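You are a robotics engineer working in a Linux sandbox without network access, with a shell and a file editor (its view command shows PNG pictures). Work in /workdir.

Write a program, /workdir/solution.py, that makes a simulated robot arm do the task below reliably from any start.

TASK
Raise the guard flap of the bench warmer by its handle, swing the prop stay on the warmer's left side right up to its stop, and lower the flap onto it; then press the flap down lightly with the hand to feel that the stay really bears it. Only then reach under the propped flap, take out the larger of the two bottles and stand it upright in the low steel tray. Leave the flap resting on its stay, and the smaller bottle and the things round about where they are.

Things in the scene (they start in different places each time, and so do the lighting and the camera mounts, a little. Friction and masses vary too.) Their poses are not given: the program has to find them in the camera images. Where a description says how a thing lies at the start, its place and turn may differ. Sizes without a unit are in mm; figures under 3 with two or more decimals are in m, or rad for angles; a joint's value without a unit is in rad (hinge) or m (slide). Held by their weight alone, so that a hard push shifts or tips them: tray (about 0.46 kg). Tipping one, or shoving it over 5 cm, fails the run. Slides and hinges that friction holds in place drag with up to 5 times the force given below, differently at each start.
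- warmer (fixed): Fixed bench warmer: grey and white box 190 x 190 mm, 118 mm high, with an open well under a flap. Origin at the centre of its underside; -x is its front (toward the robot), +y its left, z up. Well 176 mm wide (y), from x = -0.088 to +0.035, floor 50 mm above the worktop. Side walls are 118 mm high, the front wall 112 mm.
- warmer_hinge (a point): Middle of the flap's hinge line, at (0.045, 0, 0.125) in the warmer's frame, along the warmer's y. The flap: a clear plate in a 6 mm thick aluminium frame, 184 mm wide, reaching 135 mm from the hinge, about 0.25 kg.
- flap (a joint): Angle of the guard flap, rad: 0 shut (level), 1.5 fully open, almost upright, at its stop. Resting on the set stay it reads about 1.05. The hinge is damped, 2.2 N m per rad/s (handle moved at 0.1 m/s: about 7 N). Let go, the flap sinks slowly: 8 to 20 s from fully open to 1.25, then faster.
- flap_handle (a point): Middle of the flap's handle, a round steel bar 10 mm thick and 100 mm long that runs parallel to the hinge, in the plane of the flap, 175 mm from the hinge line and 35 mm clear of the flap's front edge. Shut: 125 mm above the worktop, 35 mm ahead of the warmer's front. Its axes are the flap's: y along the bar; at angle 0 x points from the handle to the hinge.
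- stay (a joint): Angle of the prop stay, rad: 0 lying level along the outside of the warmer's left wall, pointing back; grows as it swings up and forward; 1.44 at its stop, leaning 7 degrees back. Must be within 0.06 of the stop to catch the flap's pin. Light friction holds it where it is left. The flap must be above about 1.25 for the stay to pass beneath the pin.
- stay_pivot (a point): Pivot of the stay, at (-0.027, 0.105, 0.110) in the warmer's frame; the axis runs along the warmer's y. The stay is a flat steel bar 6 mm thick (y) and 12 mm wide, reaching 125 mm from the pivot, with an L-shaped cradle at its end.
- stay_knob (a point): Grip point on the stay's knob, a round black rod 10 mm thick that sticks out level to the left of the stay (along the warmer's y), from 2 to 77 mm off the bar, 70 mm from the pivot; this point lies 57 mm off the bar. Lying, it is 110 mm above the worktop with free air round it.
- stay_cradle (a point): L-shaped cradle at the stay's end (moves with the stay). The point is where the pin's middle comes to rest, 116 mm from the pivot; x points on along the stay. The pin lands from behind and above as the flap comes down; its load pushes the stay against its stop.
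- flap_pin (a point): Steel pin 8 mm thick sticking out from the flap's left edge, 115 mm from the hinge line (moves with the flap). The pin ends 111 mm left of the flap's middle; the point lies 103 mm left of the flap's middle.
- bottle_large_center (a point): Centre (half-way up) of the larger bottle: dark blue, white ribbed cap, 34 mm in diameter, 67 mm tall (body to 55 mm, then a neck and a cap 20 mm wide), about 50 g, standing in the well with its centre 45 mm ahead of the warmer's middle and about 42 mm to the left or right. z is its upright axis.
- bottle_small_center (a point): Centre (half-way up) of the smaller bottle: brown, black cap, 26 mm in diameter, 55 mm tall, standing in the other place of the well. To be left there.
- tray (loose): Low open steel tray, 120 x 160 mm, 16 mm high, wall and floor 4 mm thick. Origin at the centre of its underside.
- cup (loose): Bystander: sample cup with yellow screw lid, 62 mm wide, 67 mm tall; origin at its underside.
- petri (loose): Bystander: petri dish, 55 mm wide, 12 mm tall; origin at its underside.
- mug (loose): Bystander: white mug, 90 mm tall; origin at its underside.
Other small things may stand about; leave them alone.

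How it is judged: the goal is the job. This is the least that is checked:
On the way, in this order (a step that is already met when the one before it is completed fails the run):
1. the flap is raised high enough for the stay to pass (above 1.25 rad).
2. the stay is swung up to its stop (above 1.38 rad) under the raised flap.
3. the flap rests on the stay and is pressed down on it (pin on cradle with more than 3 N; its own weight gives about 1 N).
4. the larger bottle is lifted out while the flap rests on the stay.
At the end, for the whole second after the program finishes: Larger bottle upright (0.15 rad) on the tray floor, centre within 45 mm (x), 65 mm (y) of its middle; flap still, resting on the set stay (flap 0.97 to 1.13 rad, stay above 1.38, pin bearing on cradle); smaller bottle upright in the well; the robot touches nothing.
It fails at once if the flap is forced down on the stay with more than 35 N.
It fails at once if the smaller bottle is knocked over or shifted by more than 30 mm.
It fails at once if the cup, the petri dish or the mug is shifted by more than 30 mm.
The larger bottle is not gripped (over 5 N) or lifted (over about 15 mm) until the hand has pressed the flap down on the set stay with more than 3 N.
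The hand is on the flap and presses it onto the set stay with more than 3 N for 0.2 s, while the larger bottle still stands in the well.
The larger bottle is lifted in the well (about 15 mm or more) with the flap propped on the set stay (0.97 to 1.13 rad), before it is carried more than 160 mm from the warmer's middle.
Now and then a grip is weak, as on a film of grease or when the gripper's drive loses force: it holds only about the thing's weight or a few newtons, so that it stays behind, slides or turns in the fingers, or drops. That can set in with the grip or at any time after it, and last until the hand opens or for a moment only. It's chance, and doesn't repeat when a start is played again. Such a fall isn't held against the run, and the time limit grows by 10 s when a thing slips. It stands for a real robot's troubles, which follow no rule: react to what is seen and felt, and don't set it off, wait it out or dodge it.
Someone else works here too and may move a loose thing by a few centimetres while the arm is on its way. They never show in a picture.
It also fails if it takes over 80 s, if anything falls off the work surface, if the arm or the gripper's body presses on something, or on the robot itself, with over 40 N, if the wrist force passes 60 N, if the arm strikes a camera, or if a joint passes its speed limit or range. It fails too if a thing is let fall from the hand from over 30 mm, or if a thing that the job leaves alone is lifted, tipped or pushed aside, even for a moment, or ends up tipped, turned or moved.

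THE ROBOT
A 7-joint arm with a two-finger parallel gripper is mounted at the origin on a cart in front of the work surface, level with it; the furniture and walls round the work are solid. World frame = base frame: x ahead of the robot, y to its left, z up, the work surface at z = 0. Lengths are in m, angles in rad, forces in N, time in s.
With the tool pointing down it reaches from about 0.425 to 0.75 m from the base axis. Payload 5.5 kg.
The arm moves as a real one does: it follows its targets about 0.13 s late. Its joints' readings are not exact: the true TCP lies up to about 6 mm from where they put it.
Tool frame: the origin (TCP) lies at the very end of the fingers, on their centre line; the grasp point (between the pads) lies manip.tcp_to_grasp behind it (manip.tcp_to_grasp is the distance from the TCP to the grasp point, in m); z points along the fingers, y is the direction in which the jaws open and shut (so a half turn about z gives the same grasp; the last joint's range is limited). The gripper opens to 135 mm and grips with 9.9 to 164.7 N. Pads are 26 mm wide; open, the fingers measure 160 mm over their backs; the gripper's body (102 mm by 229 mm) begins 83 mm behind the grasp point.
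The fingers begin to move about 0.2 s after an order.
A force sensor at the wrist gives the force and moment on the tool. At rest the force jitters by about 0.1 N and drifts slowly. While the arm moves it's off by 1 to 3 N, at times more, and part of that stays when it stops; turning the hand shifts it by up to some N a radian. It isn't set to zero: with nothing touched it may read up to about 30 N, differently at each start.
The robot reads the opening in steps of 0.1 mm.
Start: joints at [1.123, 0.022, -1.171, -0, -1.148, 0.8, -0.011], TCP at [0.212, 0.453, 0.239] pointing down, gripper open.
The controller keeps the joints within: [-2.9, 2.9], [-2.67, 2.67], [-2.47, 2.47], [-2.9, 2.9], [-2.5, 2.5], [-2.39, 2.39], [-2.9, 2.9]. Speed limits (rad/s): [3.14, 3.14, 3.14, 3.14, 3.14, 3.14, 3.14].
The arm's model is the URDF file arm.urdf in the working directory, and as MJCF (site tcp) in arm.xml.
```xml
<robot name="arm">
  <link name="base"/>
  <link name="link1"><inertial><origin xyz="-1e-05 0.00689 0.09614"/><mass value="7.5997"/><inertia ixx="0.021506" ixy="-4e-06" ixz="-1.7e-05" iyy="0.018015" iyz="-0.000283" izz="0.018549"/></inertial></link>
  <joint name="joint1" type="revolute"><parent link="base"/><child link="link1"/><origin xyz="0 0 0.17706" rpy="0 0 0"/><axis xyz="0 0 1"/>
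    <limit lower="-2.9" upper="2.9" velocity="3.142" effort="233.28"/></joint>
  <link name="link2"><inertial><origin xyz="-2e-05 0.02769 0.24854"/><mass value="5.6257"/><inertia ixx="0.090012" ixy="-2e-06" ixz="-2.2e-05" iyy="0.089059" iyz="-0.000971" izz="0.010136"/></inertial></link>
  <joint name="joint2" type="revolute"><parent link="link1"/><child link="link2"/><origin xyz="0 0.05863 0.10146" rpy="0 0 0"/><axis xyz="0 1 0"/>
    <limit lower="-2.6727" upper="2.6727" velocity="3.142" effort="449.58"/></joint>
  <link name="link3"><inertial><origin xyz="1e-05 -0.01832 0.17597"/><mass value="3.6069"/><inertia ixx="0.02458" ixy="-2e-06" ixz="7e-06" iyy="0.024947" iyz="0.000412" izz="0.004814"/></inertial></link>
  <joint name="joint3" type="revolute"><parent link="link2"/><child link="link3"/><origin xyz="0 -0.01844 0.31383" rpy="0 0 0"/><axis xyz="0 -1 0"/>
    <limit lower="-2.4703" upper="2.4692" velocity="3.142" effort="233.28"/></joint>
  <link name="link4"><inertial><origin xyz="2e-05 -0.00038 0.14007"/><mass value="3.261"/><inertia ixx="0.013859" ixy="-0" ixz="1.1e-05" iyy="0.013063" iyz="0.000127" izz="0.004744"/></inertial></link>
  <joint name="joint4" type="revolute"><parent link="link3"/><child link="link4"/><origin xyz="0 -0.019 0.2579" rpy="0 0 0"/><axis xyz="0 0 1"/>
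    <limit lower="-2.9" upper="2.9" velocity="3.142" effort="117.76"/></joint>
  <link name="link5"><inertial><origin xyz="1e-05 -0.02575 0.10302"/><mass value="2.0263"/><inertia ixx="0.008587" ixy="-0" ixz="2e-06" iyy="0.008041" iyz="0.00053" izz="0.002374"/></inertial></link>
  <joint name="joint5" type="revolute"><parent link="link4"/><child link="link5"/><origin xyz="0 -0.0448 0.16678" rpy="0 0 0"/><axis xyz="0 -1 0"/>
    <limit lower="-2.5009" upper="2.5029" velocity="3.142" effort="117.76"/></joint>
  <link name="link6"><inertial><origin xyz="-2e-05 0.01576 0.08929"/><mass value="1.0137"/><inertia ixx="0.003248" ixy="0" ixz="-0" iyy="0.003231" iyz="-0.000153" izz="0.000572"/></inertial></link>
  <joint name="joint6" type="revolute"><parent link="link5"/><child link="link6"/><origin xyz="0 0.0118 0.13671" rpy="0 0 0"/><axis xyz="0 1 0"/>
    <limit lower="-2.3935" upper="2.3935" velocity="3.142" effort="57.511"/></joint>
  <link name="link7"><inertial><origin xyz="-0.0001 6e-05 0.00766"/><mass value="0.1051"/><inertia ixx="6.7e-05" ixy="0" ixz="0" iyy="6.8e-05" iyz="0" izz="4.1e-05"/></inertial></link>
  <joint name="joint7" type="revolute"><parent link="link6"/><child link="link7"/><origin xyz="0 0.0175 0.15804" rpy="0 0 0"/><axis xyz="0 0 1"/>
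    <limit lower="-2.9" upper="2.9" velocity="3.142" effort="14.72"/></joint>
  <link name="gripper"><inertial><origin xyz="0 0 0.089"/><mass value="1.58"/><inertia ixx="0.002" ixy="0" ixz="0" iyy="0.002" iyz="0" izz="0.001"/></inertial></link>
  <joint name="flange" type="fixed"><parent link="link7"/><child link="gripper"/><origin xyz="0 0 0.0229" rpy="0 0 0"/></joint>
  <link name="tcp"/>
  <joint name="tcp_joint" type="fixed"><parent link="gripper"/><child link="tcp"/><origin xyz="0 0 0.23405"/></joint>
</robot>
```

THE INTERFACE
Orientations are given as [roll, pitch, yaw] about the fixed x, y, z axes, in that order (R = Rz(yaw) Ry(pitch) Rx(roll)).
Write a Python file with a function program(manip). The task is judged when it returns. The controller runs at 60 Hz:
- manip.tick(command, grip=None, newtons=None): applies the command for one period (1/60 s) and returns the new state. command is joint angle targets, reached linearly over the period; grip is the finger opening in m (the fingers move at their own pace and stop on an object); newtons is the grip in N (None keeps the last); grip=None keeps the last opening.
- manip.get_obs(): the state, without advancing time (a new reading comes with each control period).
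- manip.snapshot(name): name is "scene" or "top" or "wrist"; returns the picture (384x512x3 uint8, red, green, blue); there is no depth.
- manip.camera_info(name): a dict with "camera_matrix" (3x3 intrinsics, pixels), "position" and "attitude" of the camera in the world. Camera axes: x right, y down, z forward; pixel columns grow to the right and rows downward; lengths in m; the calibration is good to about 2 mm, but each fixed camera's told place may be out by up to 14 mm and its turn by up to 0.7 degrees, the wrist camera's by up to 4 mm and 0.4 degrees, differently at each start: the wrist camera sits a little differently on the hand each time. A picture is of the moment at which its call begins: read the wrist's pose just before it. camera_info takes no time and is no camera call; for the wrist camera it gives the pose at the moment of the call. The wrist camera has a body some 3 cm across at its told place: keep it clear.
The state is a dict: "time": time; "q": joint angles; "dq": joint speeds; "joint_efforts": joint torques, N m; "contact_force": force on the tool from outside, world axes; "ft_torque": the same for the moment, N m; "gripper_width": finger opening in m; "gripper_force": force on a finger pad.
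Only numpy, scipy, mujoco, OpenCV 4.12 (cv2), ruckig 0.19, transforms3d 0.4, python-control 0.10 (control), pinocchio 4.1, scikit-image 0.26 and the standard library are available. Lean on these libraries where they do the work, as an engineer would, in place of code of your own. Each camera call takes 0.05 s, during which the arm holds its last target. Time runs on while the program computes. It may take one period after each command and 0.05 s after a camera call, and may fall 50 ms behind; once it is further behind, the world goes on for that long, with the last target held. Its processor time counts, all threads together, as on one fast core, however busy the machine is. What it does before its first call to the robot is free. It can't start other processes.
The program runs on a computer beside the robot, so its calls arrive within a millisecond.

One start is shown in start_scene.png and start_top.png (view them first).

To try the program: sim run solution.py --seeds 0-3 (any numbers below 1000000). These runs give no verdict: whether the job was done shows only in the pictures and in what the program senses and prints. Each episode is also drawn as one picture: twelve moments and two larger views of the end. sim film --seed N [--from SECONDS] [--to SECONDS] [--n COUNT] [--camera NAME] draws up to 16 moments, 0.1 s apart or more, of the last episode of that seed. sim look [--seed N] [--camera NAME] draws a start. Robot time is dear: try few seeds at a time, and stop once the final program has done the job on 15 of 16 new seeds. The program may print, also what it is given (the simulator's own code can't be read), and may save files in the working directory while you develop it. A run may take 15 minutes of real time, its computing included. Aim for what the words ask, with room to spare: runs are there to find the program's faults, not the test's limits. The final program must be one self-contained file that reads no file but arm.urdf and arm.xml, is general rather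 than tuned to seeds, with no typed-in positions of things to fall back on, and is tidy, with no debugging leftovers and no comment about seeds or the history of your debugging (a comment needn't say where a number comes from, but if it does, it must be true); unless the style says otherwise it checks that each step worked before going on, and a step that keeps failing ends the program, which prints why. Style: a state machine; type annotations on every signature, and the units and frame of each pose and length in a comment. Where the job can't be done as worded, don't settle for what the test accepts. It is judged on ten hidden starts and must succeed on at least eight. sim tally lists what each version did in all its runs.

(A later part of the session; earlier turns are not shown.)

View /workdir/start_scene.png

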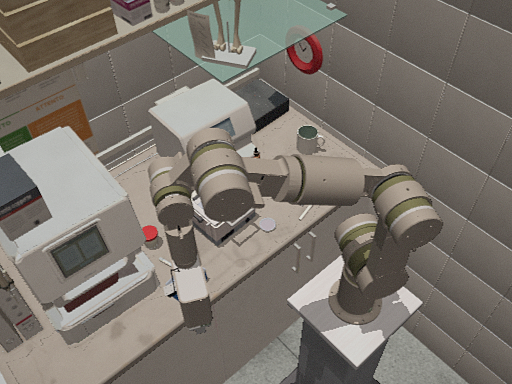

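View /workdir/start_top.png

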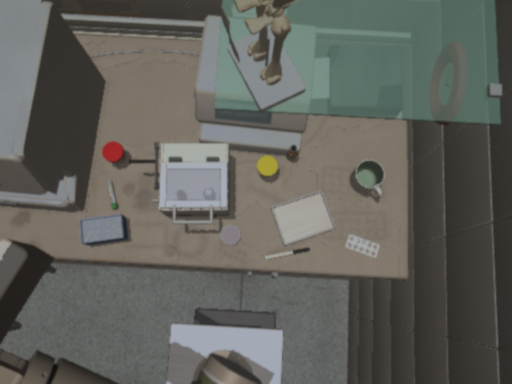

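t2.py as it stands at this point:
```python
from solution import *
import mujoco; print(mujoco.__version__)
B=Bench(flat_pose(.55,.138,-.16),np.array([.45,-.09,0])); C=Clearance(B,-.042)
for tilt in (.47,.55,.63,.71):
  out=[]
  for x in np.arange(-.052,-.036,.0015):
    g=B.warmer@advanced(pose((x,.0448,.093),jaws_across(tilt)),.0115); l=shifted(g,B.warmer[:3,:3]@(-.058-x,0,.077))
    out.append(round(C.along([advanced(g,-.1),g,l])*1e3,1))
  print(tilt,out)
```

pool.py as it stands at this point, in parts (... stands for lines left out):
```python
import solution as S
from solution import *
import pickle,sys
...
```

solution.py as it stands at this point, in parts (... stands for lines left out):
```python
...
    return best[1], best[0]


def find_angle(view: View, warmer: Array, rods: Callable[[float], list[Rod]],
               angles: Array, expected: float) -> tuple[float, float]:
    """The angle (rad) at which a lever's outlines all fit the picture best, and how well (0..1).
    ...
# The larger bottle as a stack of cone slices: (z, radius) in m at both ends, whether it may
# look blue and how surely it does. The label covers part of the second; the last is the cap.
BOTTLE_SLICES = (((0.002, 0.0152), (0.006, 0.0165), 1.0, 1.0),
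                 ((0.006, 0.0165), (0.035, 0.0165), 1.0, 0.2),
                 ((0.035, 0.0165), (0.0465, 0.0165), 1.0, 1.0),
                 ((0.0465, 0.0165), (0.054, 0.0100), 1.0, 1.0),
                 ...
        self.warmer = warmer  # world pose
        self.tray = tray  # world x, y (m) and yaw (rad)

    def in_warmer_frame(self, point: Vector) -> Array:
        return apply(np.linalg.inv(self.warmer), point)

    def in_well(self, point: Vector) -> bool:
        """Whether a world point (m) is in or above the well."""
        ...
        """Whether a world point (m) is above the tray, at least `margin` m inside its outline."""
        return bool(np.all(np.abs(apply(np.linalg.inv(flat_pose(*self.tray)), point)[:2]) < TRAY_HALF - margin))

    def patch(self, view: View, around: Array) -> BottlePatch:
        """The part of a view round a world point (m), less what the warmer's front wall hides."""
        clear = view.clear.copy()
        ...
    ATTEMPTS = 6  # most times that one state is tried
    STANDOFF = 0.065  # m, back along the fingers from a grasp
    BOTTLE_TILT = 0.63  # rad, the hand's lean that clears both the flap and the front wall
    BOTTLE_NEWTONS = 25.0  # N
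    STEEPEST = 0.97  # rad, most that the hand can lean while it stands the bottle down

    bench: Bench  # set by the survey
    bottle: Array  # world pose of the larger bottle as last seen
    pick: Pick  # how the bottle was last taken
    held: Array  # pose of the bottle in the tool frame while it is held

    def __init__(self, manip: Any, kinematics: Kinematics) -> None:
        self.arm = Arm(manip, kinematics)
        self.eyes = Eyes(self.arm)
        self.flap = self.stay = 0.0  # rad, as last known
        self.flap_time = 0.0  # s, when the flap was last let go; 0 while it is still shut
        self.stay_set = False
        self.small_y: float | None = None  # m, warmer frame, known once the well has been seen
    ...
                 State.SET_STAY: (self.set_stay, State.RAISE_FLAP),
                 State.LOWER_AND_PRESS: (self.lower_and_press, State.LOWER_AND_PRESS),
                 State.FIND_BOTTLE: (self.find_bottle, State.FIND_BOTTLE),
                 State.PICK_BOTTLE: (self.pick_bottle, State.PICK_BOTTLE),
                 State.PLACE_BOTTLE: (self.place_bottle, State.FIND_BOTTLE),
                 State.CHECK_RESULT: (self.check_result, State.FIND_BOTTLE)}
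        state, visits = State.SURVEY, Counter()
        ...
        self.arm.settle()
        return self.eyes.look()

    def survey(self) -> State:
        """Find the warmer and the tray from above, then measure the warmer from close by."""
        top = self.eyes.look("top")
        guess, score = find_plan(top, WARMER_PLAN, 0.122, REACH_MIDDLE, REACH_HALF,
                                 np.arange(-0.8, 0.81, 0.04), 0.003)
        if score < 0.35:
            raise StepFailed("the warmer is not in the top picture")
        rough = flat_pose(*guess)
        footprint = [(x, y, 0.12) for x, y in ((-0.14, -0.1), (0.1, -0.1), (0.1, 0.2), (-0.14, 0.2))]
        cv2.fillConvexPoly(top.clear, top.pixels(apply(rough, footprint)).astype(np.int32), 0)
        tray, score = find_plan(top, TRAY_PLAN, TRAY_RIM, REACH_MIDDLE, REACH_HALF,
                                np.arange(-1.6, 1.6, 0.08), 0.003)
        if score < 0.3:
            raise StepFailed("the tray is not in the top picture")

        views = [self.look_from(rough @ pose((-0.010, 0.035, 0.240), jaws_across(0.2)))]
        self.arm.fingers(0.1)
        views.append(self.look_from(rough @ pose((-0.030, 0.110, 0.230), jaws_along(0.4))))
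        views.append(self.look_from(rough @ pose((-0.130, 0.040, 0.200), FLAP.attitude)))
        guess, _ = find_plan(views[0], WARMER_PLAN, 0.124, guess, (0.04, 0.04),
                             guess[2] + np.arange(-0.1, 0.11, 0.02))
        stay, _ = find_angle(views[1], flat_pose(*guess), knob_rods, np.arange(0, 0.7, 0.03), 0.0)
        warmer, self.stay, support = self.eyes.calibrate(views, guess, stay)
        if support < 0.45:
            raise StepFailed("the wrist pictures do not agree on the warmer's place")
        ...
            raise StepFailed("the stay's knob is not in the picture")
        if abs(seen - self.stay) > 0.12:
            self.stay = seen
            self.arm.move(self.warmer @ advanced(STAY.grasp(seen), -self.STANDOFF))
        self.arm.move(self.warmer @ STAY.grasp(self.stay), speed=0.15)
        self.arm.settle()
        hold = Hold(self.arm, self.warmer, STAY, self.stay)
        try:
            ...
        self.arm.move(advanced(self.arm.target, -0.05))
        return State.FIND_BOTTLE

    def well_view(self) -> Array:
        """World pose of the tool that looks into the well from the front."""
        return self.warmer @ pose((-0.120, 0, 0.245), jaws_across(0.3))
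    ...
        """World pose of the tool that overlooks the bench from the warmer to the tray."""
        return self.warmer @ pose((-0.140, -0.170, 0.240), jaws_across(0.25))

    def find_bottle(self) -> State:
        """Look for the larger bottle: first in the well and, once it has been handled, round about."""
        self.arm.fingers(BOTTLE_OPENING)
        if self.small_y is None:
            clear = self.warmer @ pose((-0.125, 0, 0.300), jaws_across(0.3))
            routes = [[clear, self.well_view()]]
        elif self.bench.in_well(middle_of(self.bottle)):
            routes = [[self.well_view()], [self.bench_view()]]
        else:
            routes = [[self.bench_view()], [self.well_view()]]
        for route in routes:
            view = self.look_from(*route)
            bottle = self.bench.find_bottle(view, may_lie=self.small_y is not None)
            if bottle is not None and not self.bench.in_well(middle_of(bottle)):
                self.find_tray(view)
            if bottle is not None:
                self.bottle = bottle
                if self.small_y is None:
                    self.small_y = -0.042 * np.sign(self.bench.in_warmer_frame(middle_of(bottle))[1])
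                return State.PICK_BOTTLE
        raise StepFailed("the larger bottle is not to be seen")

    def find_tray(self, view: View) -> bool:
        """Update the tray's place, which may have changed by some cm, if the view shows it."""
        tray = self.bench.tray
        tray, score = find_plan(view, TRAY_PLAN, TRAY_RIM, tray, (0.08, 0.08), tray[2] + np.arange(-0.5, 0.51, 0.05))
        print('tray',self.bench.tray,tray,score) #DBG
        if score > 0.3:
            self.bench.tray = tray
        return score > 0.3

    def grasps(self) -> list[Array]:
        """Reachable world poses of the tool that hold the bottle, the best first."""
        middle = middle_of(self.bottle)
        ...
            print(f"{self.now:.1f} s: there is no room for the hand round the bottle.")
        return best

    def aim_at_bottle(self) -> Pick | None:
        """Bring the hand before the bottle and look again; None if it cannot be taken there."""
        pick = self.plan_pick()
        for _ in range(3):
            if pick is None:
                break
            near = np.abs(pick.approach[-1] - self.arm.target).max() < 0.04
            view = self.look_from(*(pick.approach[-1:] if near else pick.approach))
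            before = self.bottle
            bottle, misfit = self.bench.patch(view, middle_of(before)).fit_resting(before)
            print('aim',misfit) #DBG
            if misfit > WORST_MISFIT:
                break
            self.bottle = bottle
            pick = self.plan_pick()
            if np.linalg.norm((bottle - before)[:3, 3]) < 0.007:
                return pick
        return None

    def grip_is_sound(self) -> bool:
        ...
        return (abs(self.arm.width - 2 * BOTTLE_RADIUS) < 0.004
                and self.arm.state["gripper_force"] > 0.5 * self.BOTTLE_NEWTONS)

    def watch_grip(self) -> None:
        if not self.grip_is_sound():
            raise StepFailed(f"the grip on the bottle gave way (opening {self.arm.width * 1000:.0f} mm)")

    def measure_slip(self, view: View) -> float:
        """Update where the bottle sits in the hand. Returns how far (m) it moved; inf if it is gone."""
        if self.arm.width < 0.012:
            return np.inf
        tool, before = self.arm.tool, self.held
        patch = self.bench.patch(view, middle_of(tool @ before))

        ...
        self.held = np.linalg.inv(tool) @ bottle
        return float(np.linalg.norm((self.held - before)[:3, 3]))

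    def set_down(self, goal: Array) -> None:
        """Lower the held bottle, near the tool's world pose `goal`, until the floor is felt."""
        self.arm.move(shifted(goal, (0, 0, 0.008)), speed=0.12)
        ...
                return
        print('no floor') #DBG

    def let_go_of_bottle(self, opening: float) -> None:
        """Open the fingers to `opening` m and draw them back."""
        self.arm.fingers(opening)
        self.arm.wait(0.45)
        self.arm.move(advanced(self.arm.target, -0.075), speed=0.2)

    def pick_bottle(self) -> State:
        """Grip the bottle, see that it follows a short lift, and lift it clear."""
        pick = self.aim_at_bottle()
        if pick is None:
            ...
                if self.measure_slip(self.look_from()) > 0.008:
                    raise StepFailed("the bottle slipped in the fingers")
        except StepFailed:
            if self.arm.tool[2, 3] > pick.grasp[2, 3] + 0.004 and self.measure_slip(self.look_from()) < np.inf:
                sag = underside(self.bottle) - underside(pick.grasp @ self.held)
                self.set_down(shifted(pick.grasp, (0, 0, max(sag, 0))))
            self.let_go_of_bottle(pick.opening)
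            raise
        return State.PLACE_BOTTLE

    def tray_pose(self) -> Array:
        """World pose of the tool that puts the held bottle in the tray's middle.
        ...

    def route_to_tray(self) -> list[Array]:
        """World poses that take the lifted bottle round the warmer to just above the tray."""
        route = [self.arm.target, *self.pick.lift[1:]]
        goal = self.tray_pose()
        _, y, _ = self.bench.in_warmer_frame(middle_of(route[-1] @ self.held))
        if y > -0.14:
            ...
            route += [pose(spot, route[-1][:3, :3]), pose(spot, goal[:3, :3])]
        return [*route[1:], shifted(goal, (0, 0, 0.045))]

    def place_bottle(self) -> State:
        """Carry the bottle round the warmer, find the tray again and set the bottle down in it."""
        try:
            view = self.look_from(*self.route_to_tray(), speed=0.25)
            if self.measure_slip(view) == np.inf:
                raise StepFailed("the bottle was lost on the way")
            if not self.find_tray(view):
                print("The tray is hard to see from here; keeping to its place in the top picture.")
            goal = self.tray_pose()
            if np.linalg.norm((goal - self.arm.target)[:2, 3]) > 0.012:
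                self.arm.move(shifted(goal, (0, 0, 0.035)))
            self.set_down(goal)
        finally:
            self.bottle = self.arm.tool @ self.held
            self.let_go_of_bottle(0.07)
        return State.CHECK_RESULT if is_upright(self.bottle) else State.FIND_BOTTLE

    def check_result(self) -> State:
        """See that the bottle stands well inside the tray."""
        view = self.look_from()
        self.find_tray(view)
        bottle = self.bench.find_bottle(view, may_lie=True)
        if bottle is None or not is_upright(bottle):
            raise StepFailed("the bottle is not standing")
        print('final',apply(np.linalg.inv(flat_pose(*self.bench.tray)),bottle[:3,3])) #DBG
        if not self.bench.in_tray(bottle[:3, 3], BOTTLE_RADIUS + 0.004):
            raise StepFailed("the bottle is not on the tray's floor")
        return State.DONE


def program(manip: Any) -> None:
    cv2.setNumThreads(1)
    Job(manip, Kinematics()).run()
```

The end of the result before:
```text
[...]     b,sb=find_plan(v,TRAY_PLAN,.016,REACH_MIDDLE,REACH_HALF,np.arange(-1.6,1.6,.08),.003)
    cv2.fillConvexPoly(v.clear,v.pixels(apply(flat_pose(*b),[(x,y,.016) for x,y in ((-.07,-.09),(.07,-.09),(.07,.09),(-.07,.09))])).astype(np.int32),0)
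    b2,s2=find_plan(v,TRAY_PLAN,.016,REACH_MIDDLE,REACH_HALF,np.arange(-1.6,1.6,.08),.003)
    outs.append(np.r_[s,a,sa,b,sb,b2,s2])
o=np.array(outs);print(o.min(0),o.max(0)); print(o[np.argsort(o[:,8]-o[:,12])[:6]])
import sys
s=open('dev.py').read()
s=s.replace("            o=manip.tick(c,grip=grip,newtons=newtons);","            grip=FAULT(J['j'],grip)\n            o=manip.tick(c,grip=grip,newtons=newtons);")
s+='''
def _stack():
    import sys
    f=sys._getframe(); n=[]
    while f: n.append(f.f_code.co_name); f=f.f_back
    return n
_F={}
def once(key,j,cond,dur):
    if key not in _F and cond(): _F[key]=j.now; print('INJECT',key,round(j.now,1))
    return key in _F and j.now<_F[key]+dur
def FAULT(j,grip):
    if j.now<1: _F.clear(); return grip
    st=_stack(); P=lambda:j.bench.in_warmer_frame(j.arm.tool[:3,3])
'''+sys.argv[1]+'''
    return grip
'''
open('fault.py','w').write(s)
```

```bash
cd /workdir && cat > t2.py <<'E'
from solution import *
import pickle,glob
np.set_printoptions(precision=3,suppress=True,linewidth=170)
c=pickle.load(open('d/survey2.pkl','rb'))[0][0][2]; outs=[];ims={}
for s in range(100,171):
    im=cv2.imread(f'd/t{s}.png')[...,::-1].copy()
    v=View(im,c['camera_matrix'],pose(c['position'],euler2mat(*c['attitude'])),np.ones((384,512),np.uint8),None,0)
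    a,sa=find_plan(v,WARMER_PLAN,.122,REACH_MIDDLE,REACH_HALF,np.arange(-.8,.81,.04),.003)
    P=v.pixels(apply(flat_pose(*a),[(x,y,.12) for x,y in ((-.14,-.1),(.1,-.1),(.1,.2),(-.14,.2))])); cv2.fillConvexPoly(v.clear,P.astype(np.int32),0)
    b,sb=find_plan(v,TRAY_PLAN,.016,REACH_MIDDLE,REACH_HALF,np.arange(-1.6,1.6,.08),.003)
    outs.append(np.r_[s,a,sa,b,sb,apply(np.linalg.inv(flat_pose(*a)),(*b[:2],0))[:2]])
    o=im.copy(); cv2.polylines(o,[v.pixels(apply(flat_pose(*b),[(x,y,.016) for x,y in ((-.07,-.09),(.07,-.09),(.07,.09),(-.07,.09))])).astype(np.int32)],True,(255,0,0)); ims[s]=o
o=np.array(outs);print(o.min(0),o.max(0)); o=o[np.argsort(o[:,8])]; print(o[:10]); print(o[:,8])
cv2.imwrite('m.png',np.vstack([np.hstack([ims[int(s)] for s in o[i:i+2,0]]) for i in (0,2)])[...,::-1])
for fn in sorted(glob.glob('d/r*.pkl')):
    d=pickle.load(open(fn,'rb'))
    for r in d['rec']:
        v=View(*r[2:8])
        if r[8] in('find_bottle',):
            b,s=find_plan(v,TRAY_PLAN,.016,REACH_MIDDLE,REACH_HALF,np.arange(-1.6,1.6,.08),.003)
            print(fn,round(r[1],1),apply(np.linalg.inv(d['warmer']),v.camera[:3,3]),b,round(s,2),d['tray'])
E
python t2.py
```

View /workdir/m.png

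```text
[100.      0.535   0.103  -0.28    0.516   0.432  -0.288  -0.48    0.411  -0.178  -0.458] [170.      0.616   0.21    0.16    0.752   0.615  -0.036   0.4     0.757   0.043  -0.198]
[[121.      0.548   0.155   0.12    0.704   0.615  -0.036   0.08    0.411   0.043  -0.198]
 [118.      0.582   0.188  -0.16    0.735   0.48   -0.219   0.      0.501  -0.036  -0.418]
 [134.      0.587   0.13   -0.04    0.69    0.435  -0.202  -0.16    0.507  -0.139  -0.338]
 [139.      0.564   0.105  -0.2     0.695   0.455  -0.234  -0.08    0.522  -0.04   -0.354]
 [138.      0.554   0.176   0.16    0.668   0.498  -0.171   0.24    0.526  -0.11   -0.333]
 [165.      0.587   0.16    0.12    0.721   0.499  -0.211  -0.32    0.529  -0.132  -0.357]
 [128.      0.588   0.157  -0.04    0.666   0.507  -0.178  -0.4     0.538  -0.068  -0.338]
 [112.      0.553   0.152  -0.28    0.645   0.47   -0.133   0.16    0.542  -0.     -0.297]
 [115.      0.582   0.146   0.04    0.637   0.461  -0.285   0.24    0.544  -0.138  -0.425]
 [122.      0.576   0.146  -0.04    0.691   0.526  -0.288   0.16    0.548  -0.033  -0.435]]
[0.411 0.501 0.507 0.522 0.526 0.529 0.538 0.542 0.544 0.548 0.559 0.562 0.564 0.565 0.569 0.576 0.58  0.581 0.587 0.588 0.594 0.595 0.599 0.603 0.603 0.603 0.605 0.605
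 0.607 0.612 0.614 0.616 0.617 0.623 0.624 0.625 0.626 0.627 0.63  0.631 0.632 0.639 0.642 0.644 0.646 0.648 0.65  0.651 0.652 0.655 0.657 0.659 0.66  0.66  0.664 0.665
 0.668 0.679 0.682 0.682 0.682 0.687 0.697 0.698 0.698 0.699 0.704 0.707 0.721 0.75  0.757]
d/r01780.pkl 31.2 [-0.265 -0.024  0.408] [ 0.453 -0.093  0.   ] 0.76 [ 0.453 -0.089  0.   ]
d/r01795.pkl 31.6 [-0.262 -0.022  0.406] [ 0.584  0.135 -0.08 ] 0.52 [ 0.497 -0.211  0.24 ]
d/r09560.pkl 30.7 [-0.262 -0.025  0.406] [ 0.543  0.225 -0.08 ] 0.5 [ 0.491 -0.244 -0.32 ]
d/r09560.pkl 41.7 [-0.274 -0.197  0.405] [ 0.5   -0.246 -0.32 ] 0.85 [ 0.491 -0.244 -0.32 ]
d/r10091.pkl 30.8 [-0.262 -0.025  0.406] [ 0.543  0.225 -0.08 ] 0.51 [ 0.496 -0.252 -0.32 ]
d/r10091.pkl 41.7 [-0.275 -0.197  0.405] [ 0.5   -0.246 -0.32 ] 0.85 [ 0.496 -0.252 -0.32 ]
d/r21699.pkl 31.0 [-0.26  -0.024  0.409] [ 0.48  -0.105  0.   ] 0.84 [ 0.476 -0.11   0.   ]
d/r22221.pkl 31.1 [-0.26  -0.02   0.406] [ 0.544  0.159 -0.08 ] 0.52 [ 0.512 -0.225  0.   ]
d/r22221.pkl 41.7 [-0.274 -0.192  0.405] [ 0.51  -0.219  0.   ] 0.85 [ 0.512 -0.225  0.   ]
d/r22221.pkl 53.4 [-0.272 -0.19   0.406] [ 0.51  -0.219  0.   ] 0.85 [ 0.512 -0.225  0.   ]
d/r24105.pkl 32.2 [-0.263 -0.022  0.405] [ 0.515 -0.14   0.08 ] 0.62 [ 0.521 -0.132  0.08 ]
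d/r42954.pkl 32.1 [-0.262 -0.025  0.405] [ 0.498 -0.156  0.16 ] 0.78 [ 0.479 -0.172  0.16 ]
d/r55524.pkl 31.7 [-0.298 -0.023  0.302] [ 0.669  0.352 -0.88 ] 0.49 [ 0.482 -0.182  0.08 ]
d/r55524.pkl 36.8 [-0.299 -0.023  0.299] [0.502 0.138 0.08 ] 0.51 [ 0.482 -0.182  0.08 ]
d/r55524.pkl 44.5 [-0.299 -0.023  0.299] [0.502 0.138 0.08 ] 0.51 [ 0.482 -0.182  0.08 ]
d/r55524.pkl 49.6 [-0.299 -0.023  0.299] [0.502 0.138 0.08 ] 0.51 [ 0.482 -0.182  0.08 ]
d/r59605.pkl 30.5 [-0.264 -0.024  0.406] [ 0.647 -0.037 -1.52 ] 0.48 [ 0.486 -0.243  0.16 ]
d/r59605.pkl 41.0 [-0.277 -0.195  0.407] [ 0.485 -0.243  0.16 ] 0.77 [ 0.486 -0.243  0.16 ]
d/r62010.pkl 31.3 [-0.261 -0.024  0.404] [ 0.508 -0.205 -0.24 ] 0.56 [ 0.502 -0.21  -0.24 ]
d/r65044.pkl 31.2 [-0.301 -0.023  0.303] [ 0.504 -0.118  0.16 ] 0.68 [ 0.511 -0.12   0.16 ]
d/r65044.pkl 39.1 [-0.302 -0.023  0.3  ] [ 0.507 -0.118  0.16 ] 0.68 [ 0.511 -0.12   0.16 ]
d/r65044.pkl 46.9 [-0.302 -0.023  0.3  ] [ 0.507 -0.118  0.16 ] 0.69 [ 0.511 -0.12   0.16 ]
d/r65044.pkl 54.7 [-0.302 -0.023  0.3  ] [ 0.507 -0.118  0.16 ] 0.69 [ 0.511 -0.12   0.16 ]
d/r80827.pkl 31.2 [-0.262 -0.023  0.41 ] [ 0.479 -0.159  0.32 ] 0.61 [ 0.478 -0.161  0.37 ]
d/r84386.pkl 32.1 [-0.263 -0.021  0.406] [ 0.497 -0.126 -0.08 ] 0.62 [ 0.499 -0.131 -0.08 ]
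d/r90066.pkl 52.9 [-0.26  -0.023  0.406] [ 0.495 -0.122  0.32 ] 0.7 [ 0.494 -0.128  0.37 ]
d/r94225.pkl 31.7 [-0.264 -0.022  0.408] [ 0.534 -0.19   0.24 ] 0.66 [ 0.531 -0.201  0.21 ]
```

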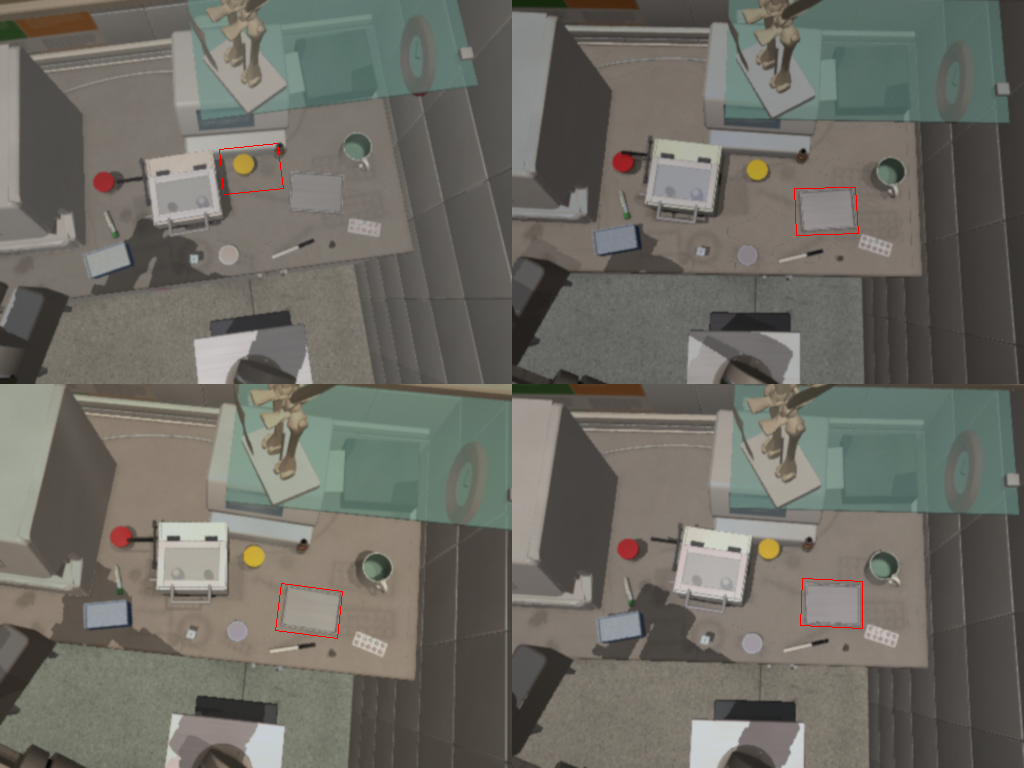

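```bash
cd /workdir && cat > t2.py <<'E'
from solution import *
import pickle,glob,io,contextlib
np.set_printoptions(precision=2,suppress=True,linewidth=170); k=Kinematics()
for fn in sorted(glob.glob('d/r*.pkl')):
    d=pickle.load(open(fn,'rb')); V=[View(*r[2:8]) for r in d['rec']]; tags=[r[8] for r in d['rec']]
    B=Bench(d['warmer'],d['tray'])
    if 'place_bottle' in tags and 'aim_at_bottle' in tags:
        i=tags.index('pick_bottle')
        with contextlib.redirect_stdout(io.StringIO()):
            bot=B.find_bottle(V[i-2],False)
        bot,_=B.patch(V[i-1],middle_of(bot)).fit_resting(bot)
        p=B.patch(V[i],middle_of(bot))
        print(fn,np.array([p.misfit(shifted(bot,(0,0,dz))) for dz in (0,.007,.014,.021,.028)]))
        F=[(o['contact_force'],f,n) for c,o,g,f,n in d['log'] if n[0]=='set_down' or n[1]=='wait' or n[1]=='let_go_of_bottle']
        s=np.array([f[2] for _,f,n in F if n[0]=='set_down']); w=np.array([f[2] for _,f,n in F if n[1]=='let_go_of_bottle' and n[0]=='wait'])
        print('    creep',len(s),s[:-8].max().round(1),s[:-8].min().round(1),'after',w.max().round(1))
print(V[1].matrix)
E
python t2.py
```

```text
d/r01780.pkl [0.6  0.34 0.08 0.08 0.08]
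    creep 74 0.3 -0.1 after 9.2
d/r01795.pkl [0.5  0.27 0.03 0.22 0.22]
    creep 68 0.2 -0.5 after 6.8
d/r09560.pkl [0.43 0.22 0.01 0.17 0.17]
Traceback (most recent call last):
  File "/workdir/t2.py", line 16, in <module>
    print('    creep',len(s),s[:-8].max().round(1),s[:-8].min().round(1),'after',w.max().round(1))
                             ~~~~~~~~~~^^
ValueError: zero-size array to reduction operation maximum which has no identity
```

```bash
cd /workdir && cat > t2.py <<'E'
from solution import *
import pickle,glob,io,contextlib
np.set_printoptions(precision=3,suppress=True,linewidth=170); k=Kinematics(); rows=[]
for fn in sorted(glob.glob('d/r*.pkl')):
    d=pickle.load(open(fn,'rb')); V=[View(*r[2:8]) for r in d['rec']]; tags=[r[8] for r in d['rec']]
    B=Bench(d['warmer'],d['tray'])
    if 'place_bottle' in tags and 'aim_at_bottle' in tags:
        i=tags.index('pick_bottle')
        with contextlib.redirect_stdout(io.StringIO()):
            bot=B.find_bottle(V[i-2],False)
        bot,_=B.patch(V[i-1],middle_of(bot)).fit_resting(bot)
        p=B.patch(V[i],middle_of(bot))
        print(fn,np.array([p.misfit(shifted(bot,(0,0,dz))) for dz in (0,.007,.014,.021,.028,.035)]))
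        if len(rows)<3:
            r=[]
            for dz in (0,.014,.028):
                o=cv2.resize(np.dstack([-p.costs[...,0]>0,p.costs[...,1]>0,-p.costs[...,0]>0]).astype(np.uint8)*90,(300,300)); s=300/p.costs.shape[0]
                for C in apply(shifted(bot,(0,0,dz)),p.CORNERS): cv2.polylines(o,[cv2.convexHull(((V[i].pixels(C)-p.corner)*2*s).astype(np.int32))],True,(255,255,255))
                r.append(o)
            r.append(cv2.resize(cv2.warpAffine(V[i].image,np.c_[np.eye(2),-p.corner]*2,p.costs.shape[:2]),(300,300))[...,::-1]); rows.append(np.hstack(r))
cv2.imwrite('m.png',np.vstack(rows))
E
python t2.py
```

View /workdir/m.png

```text
d/r01780.pkl [0.598 0.342 0.085 0.08  0.08  0.08 ]
d/r01795.pkl [0.498 0.27  0.026 0.22  0.22  0.22 ]
d/r09560.pkl [0.432 0.221 0.014 0.174 0.174 0.174]
d/r10091.pkl [0.431 0.219 0.012 0.179 0.179 0.179]
d/r21699.pkl [0.437 0.217 0.01  0.245 0.362 0.362]
d/r22221.pkl [0.471 0.239 0.012 0.202 0.202 0.202]
d/r24105.pkl [0.701 0.454 0.096 0.243 0.243 0.243]
d/r42954.pkl [0.454 0.237 0.017 0.205 0.204 0.204]
d/r59605.pkl [0.677 0.421 0.111 0.206 0.205 0.205]
d/r62010.pkl [0.639 0.408 0.088 0.213 0.213 0.216]
d/r80827.pkl [0.415 0.213 0.013 0.213 0.284 0.284]
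d/r84386.pkl [0.679 0.416 0.108 0.23  0.23  0.23 ]
d/r90066.pkl [0.456 0.257 0.054 0.146 0.147 0.147]
d/r94225.pkl [0.514 0.27  0.02  0.215 0.215 0.215]
```

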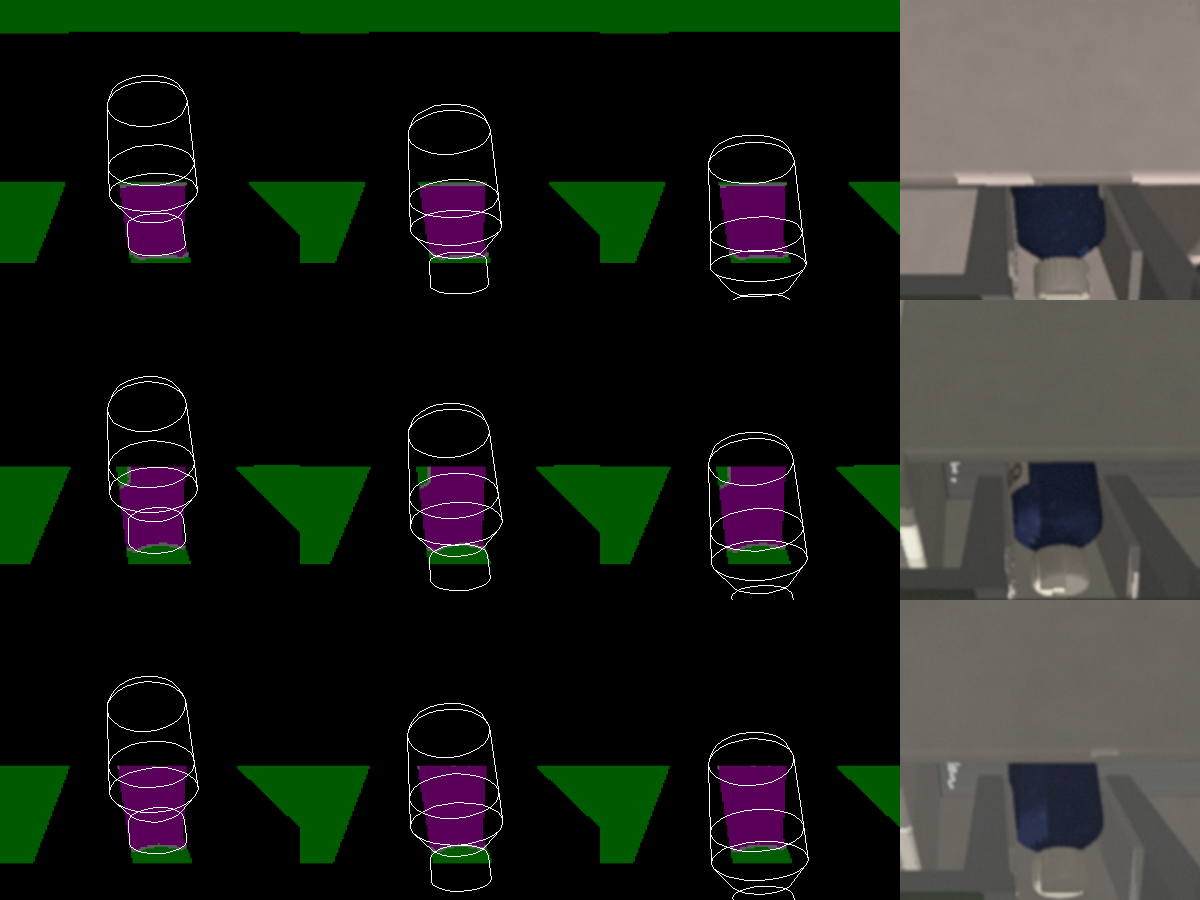

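```bash
cd /workdir && cp s_job.py s_job.bak && python - <<'E'
import re
s=open('s_job.py').read()
def rep(a,b):
    global s
    assert s.count(a)==1,(s.count(a),a)
    s=s.replace(a,b)
rep('''    bench: Bench  # set by the survey
''','''    bench: Bench  # set by the survey
''')
rep('''        self.eyes = Eyes(self.arm)
''','''        self.eyes = Eyes(self.arm)
        self.top = self.eyes.look("top")  # taken before the arm comes into it
''')
rep("State.PLACE_BOTTLE: (self.place_bottle, State.FIND_BOTTLE)","State.PLACE_BOTTLE: (self.place_bottle, State.PLACE_BOTTLE)")
a=s.index('    def survey(self)'); b=s.index("        views = [self.look_from(rough")
s=s[:a]+'''    def survey(self) -> State:
        """Find the warmer and the tray from above, then measure the warmer from close by."""
        guess, score = find_plan(self.top, WARMER_PLAN, 0.122, REACH_MIDDLE, REACH_HALF,
                                 np.arange(-0.8, 0.81, 0.04), 0.003)
        if score < 0.35:
            self.top = self.eyes.look("top")
            raise StepFailed("the warmer is not in the top picture")
        rough = flat_pose(*guess)
        tray, score = search_for_tray(self.top, rough)
        if score < 0.58:  # from so far, steel on a grey worktop may hardly show
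            closer = search_for_tray(self.look_from(rough @ self.BENCH_VIEW), rough)
            tray, score = max((tray, score), closer, key=lambda found: found[1])
            print('tray search',closer,tray,score) #DBG
        if score < 0.48:
            raise StepFailed("the tray is not to be seen")

'''+s[b:]
rep('''        stay, _ = find_angle(views[1], flat_pose(*guess), knob_rods, np.arange(0, 0.7, 0.03), 0.0)
''','''        stay, _ = find_angle(views[1], flat_pose(*guess), knob_rods, np.arange(0, 0.7, 0.03), 0.2)
''')
a=s.index('    def well_view(self)'); b=s.index("    def find_tray(self")
s=s[:a]+'''    def find_bottle(self) -> State:
        """Look for the larger bottle: first in the well and, once it has been handled, round about."""
        self.arm.fingers(BOTTLE_OPENING)
        if self.small_y is None:
            routes = [[shifted(self.WELL_VIEW, (-0.005, 0, 0.055)), self.WELL_VIEW]]
        elif self.bench.in_well(middle_of(self.bottle)):
            routes = [[self.WELL_VIEW], [self.BENCH_VIEW]]
        else:
            routes = [[self.BENCH_VIEW], [self.WELL_VIEW]]
        for route in routes:
            view = self.look_from(*(self.warmer @ goal for goal in route))
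            bottle = self.bench.find_bottle(view, may_lie=self.small_y is not None)
            if bottle is None:
                continue
            self.bottle = bottle
            if self.small_y is None:
                self.small_y = -0.042 * np.sign(self.bench.in_warmer_frame(middle_of(bottle))[1])
            if not self.bench.in_well(middle_of(bottle)):
                self.track_tray(view)
            return State.DONE if self.bench.stands_in_tray(bottle) else State.PICK_BOTTLE
        raise StepFailed("the larger bottle is not to be seen")

    def track_tray(self, view: View) -> None:
        """Update the tray's place, which may have changed by some cm, if the view shows it clearly."""
        last = self.bench.tray
        tray, score = find_plan(view, TRAY_PLAN, TRAY_RIM, last, (0.08, 0.08), last[2] + np.arange(-0.5, 0.51, 0.05))
        print('tray',self.bench.tray,tray,score) #DBG
        if score > 0.48:
            self.bench.tray = tray

'''+s[s.index("    def grasps(self"):]
rep('''leans while it stands the bottle down
''' if False else '''    STEEPEST = 0.97  # rad, most that the hand can lean while it stands the bottle down
''','''    STEEPEST = 0.97  # rad, most that the hand can lean while it stands the bottle down
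    # Tool poses (warmer frame) that look into the well, and over the bench to the warmer's right.
    WELL_VIEW = pose((-0.120, 0, 0.245), jaws_across(0.3))
    BENCH_VIEW = pose((-0.140, -0.190, 0.240), jaws_across(0.25))
''')
rep('''            self.arm.move(self.warmer @ advanced(STAY.grasp(seen), -self.STANDOFF))
''','''            self.arm.move(self.warmer @ advanced(STAY.grasp(seen), -self.STANDOFF))
        self.stay = (self.stay + seen) / 2
''')
rep('''        pick = self.plan_pick()
        for _ in range(3):
            if pick is None:
                break
            near = np.abs(pick.approach[-1] - self.arm.target).max() < 0.04
''','''        for _ in range(3):
            pick = self.plan_pick()
            if pick is None:
                break
            near = np.abs(pick.approach[-1] - self.arm.target).max() < 0.04
''')
rep('''            bottle, misfit = self.bench.patch(view, middle_of(before)).fit_resting(before)
''','''            bottle, misfit = self.bench.patch(view, middle_of(before)).fit_resting(before)
''')
rep('''            pick = self.plan_pick()
            if np.linalg.norm((bottle - before)[:3, 3]) < 0.007:
                return pick
''','''            if np.linalg.norm((bottle - before)[:3, 3]) < 0.007:
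                return self.plan_pick()
''')
rep('''    def watch_grip(self) -> None:
''','''    def hand_is_empty(self) -> bool:
        """Whether the fingers have closed further than any part of the bottle allows."""
        return self.arm.width < 0.012

    def watch_grip(self) -> None:
''')
rep('''Returns how far (m) it moved; inf if it is gone."""
        if self.arm.width < 0.012:
            return np.inf
''','''Returns how far (m) it moved; inf if unseen."""
''')
a=s.index('    def set_down(self'); b=s.index("    def let_go_of_bottle(")
s=s[:a]+'''    def set_down(self, goal: Array, doubt: float) -> None:
        """Lower the held bottle to the tool's world pose `goal`, feeling for the floor.

        The bottle may hang up to `doubt` m lower than is known.
        """
        start = min(doubt, (self.arm.target - goal)[2, 3])
        self.arm.move(shifted(goal, (0, 0, start)), speed=0.12)
        self.arm.settle()
        self.arm.tare()
        for height in np.arange(start, -0.012, -0.009 * TICK):
            self.arm.tick(shifted(goal, (0, 0, height)))
            if self.arm.force[2] > 2.5 or self.hand_is_empty():
                print('floor',height) #DBG
                break

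'''+s[b:]
rep('''            if self.arm.tool[2, 3] > pick.grasp[2, 3] + 0.004 and self.measure_slip(self.look_from()) < np.inf:
                sag = underside(self.bottle) - underside(pick.grasp @ self.held)
                self.set_down(shifted(pick.grasp, (0, 0, max(sag, 0))))
            self.let_go_of_bottle(pick.opening)
            raise
        return State.PLACE_BOTTLE
''','''            self.put_back()
            raise
        return State.PLACE_BOTTLE
''')
rep('''    def pick_bottle(self) -> State:
''','''    def put_back(self) -> None:
        """Set the bottle down where it was taken, if the hand has lifted it, and let go."""
        lifted = (self.arm.tool - self.pick.grasp)[2, 3] > 0.004
        try:
            if lifted and self.arm.opening == 0 and not self.hand_is_empty():
                self.set_down(self.pick.grasp, self.LONGEST_SLIP)
        finally:
            self.let_go_of_bottle(self.pick.opening)

    def pick_bottle(self) -> State:
''')
rep('''    BOTTLE_NEWTONS = 25.0  # N
''','''    BOTTLE_NEWTONS = 25.0  # N
    LONGEST_SLIP = 0.028  # m that the bottle can slide down and still hang in the fingers
''')
rep('''        route = [self.arm.target, *self.pick.lift[1:]]
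''','''        route = [self.arm.target]
        if self.bench.in_well(middle_of(route[0] @ self.held)):
            route.append(self.pick.lift[-1])
''')
a=s.index('    def place_bottle(self'); b=s.index("def program(")
s=s[:a]+'''    def place_bottle(self) -> State:
        """Carry the bottle round the warmer, find the tray again and set the bottle down in it."""
        view = self.look_from(*self.route_to_tray(), speed=0.25)
        if self.hand_is_empty():
            print(f"{self.now:.1f} s: the bottle was lost on the way.")
            self.bottle = self.arm.tool @ self.held
            return State.FIND_BOTTLE
        firm = self.measure_slip(view) < 0.004 and self.grip_is_sound()
        self.track_tray(view)
        goal = self.tray_pose()
        if np.linalg.norm((goal - self.arm.target)[:2, 3]) > 0.012:
            self.arm.move(shifted(goal, (0, 0, 0.035)))
        self.set_down(goal, 0.008 if firm else 0.018)
        self.bottle = self.arm.tool @ self.held
        self.let_go_of_bottle(0.07)
        return State.CHECK_RESULT if is_upright(self.bottle) else State.FIND_BOTTLE

    def check_result(self) -> State:
        """See that the bottle stands on the tray's floor."""
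        view = self.look_from()
        self.track_tray(view)
        bottle = self.bench.find_bottle(view, may_lie=True)
        print('final',None if bottle is None else apply(np.linalg.inv(flat_pose(*self.bench.tray)),bottle[:3,3])) #DBG
        if bottle is None or not self.bench.stands_in_tray(bottle):
            raise StepFailed("the bottle is not seen standing in the tray")
        return State.DONE


'''+s[b:]
open('s_job.py','w').write(s)

s=open('s_bot.py').read()
rep('''    def patch(self, view''','''    def stands_in_tray(self, bottle: Array) -> bool:
        """Whether a world pose has the bottle upright on the tray's floor, clear of its wall."""
        return is_upright(bottle) and self.in_tray(bottle[:3, 3], BOTTLE_RADIUS + 0.005)

    def patch(self, view''')
rep('''    def in_warmer_frame(self, point: Vector) -> Array:
''','''    def in_warmer_frame(self, point: Vector) -> Array:
        """A world point (m) in the warmer's frame."""
''')
rep("1.0, 0.2),","1.0, 0.15),")
open('s_bot.py','w').write(s)
s=open('s_vis.py').read()
rep('''def find_angle(''','''def search_for_tray(view: View, warmer: Array) -> tuple[Array, float]:
    """As find_plan, for the tray anywhere within reach beside the warmer (world pose)."""
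    hidden = [(x, y, 0.12) for x, y in ((-0.14, -0.1), (0.1, -0.1), (0.1, 0.2), (-0.14, 0.2))]
    cv2.fillConvexPoly(view.clear, view.pixels(apply(warmer, hidden)).astype(np.int32), 0)
    return find_plan(view, TRAY_PLAN, TRAY_RIM, REACH_MIDDLE, REACH_HALF, np.arange(-1.6, 1.6, 0.08), 0.003)


def find_angle(''')
open('s_vis.py','w').write(s)
E
cat > mk.sh <<'E'
cat s_head.py s_vis.py s_bot.py s_job.py > all.py; grep -v '#DBG' all.py > solution.py; cat all.py devtail.py > dev.py
E
sh mk.sh; python -c "import solution"; sim tally | tail -30
```

```text
version 1, p0.py: 1 runs, on seeds 0; peak wrist force 0 N, highest fall 0 mm, largest shift of a thing to be left alone 0 mm
version 2, p1.py: 3 runs, on seeds 0-2; peak wrist force 2 N, highest fall 0 mm, largest shift of a thing to be left alone 0 mm
version 3, dev.py: 1 runs, on seeds 0; peak wrist force 31 N, highest fall 0 mm, largest shift of a thing to be left alone 0 mm
version 4, dev.py: 3 runs, on seeds 1-3; peak wrist force 40 N, highest fall 0 mm, largest shift of a thing to be left alone 0 mm
version 5, dev.py: 3 runs, on seeds 1,4-5; peak wrist force 27 N, highest fall 0 mm, largest shift of a thing to be left alone 0 mm
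version 6, dev.py: 6 runs, on seeds 6-11; peak wrist force 23 N, highest fall 0 mm, largest shift of a thing to be left alone 0 mm
version 7, fault.py: 1 runs, on seeds 12; peak wrist force 35 N, highest fall 0 mm, largest shift of a thing to be left alone 0 mm
version 8, fault.py: 2 runs, on seeds 13-14; peak wrist force 61 N, highest fall 76 mm, largest shift of a thing to be left alone 2 mm
version 9, fault.py: 1 runs, on seeds 14; peak wrist force 18 N, highest fall 0 mm, largest shift of a thing to be left alone 0 mm
version 10, fault.py: 3 runs, on seeds 13-15; peak wrist force 24 N, highest fall 53 mm, largest shift of a thing to be left alone 0 mm
The program as it stands hasn't run.
```

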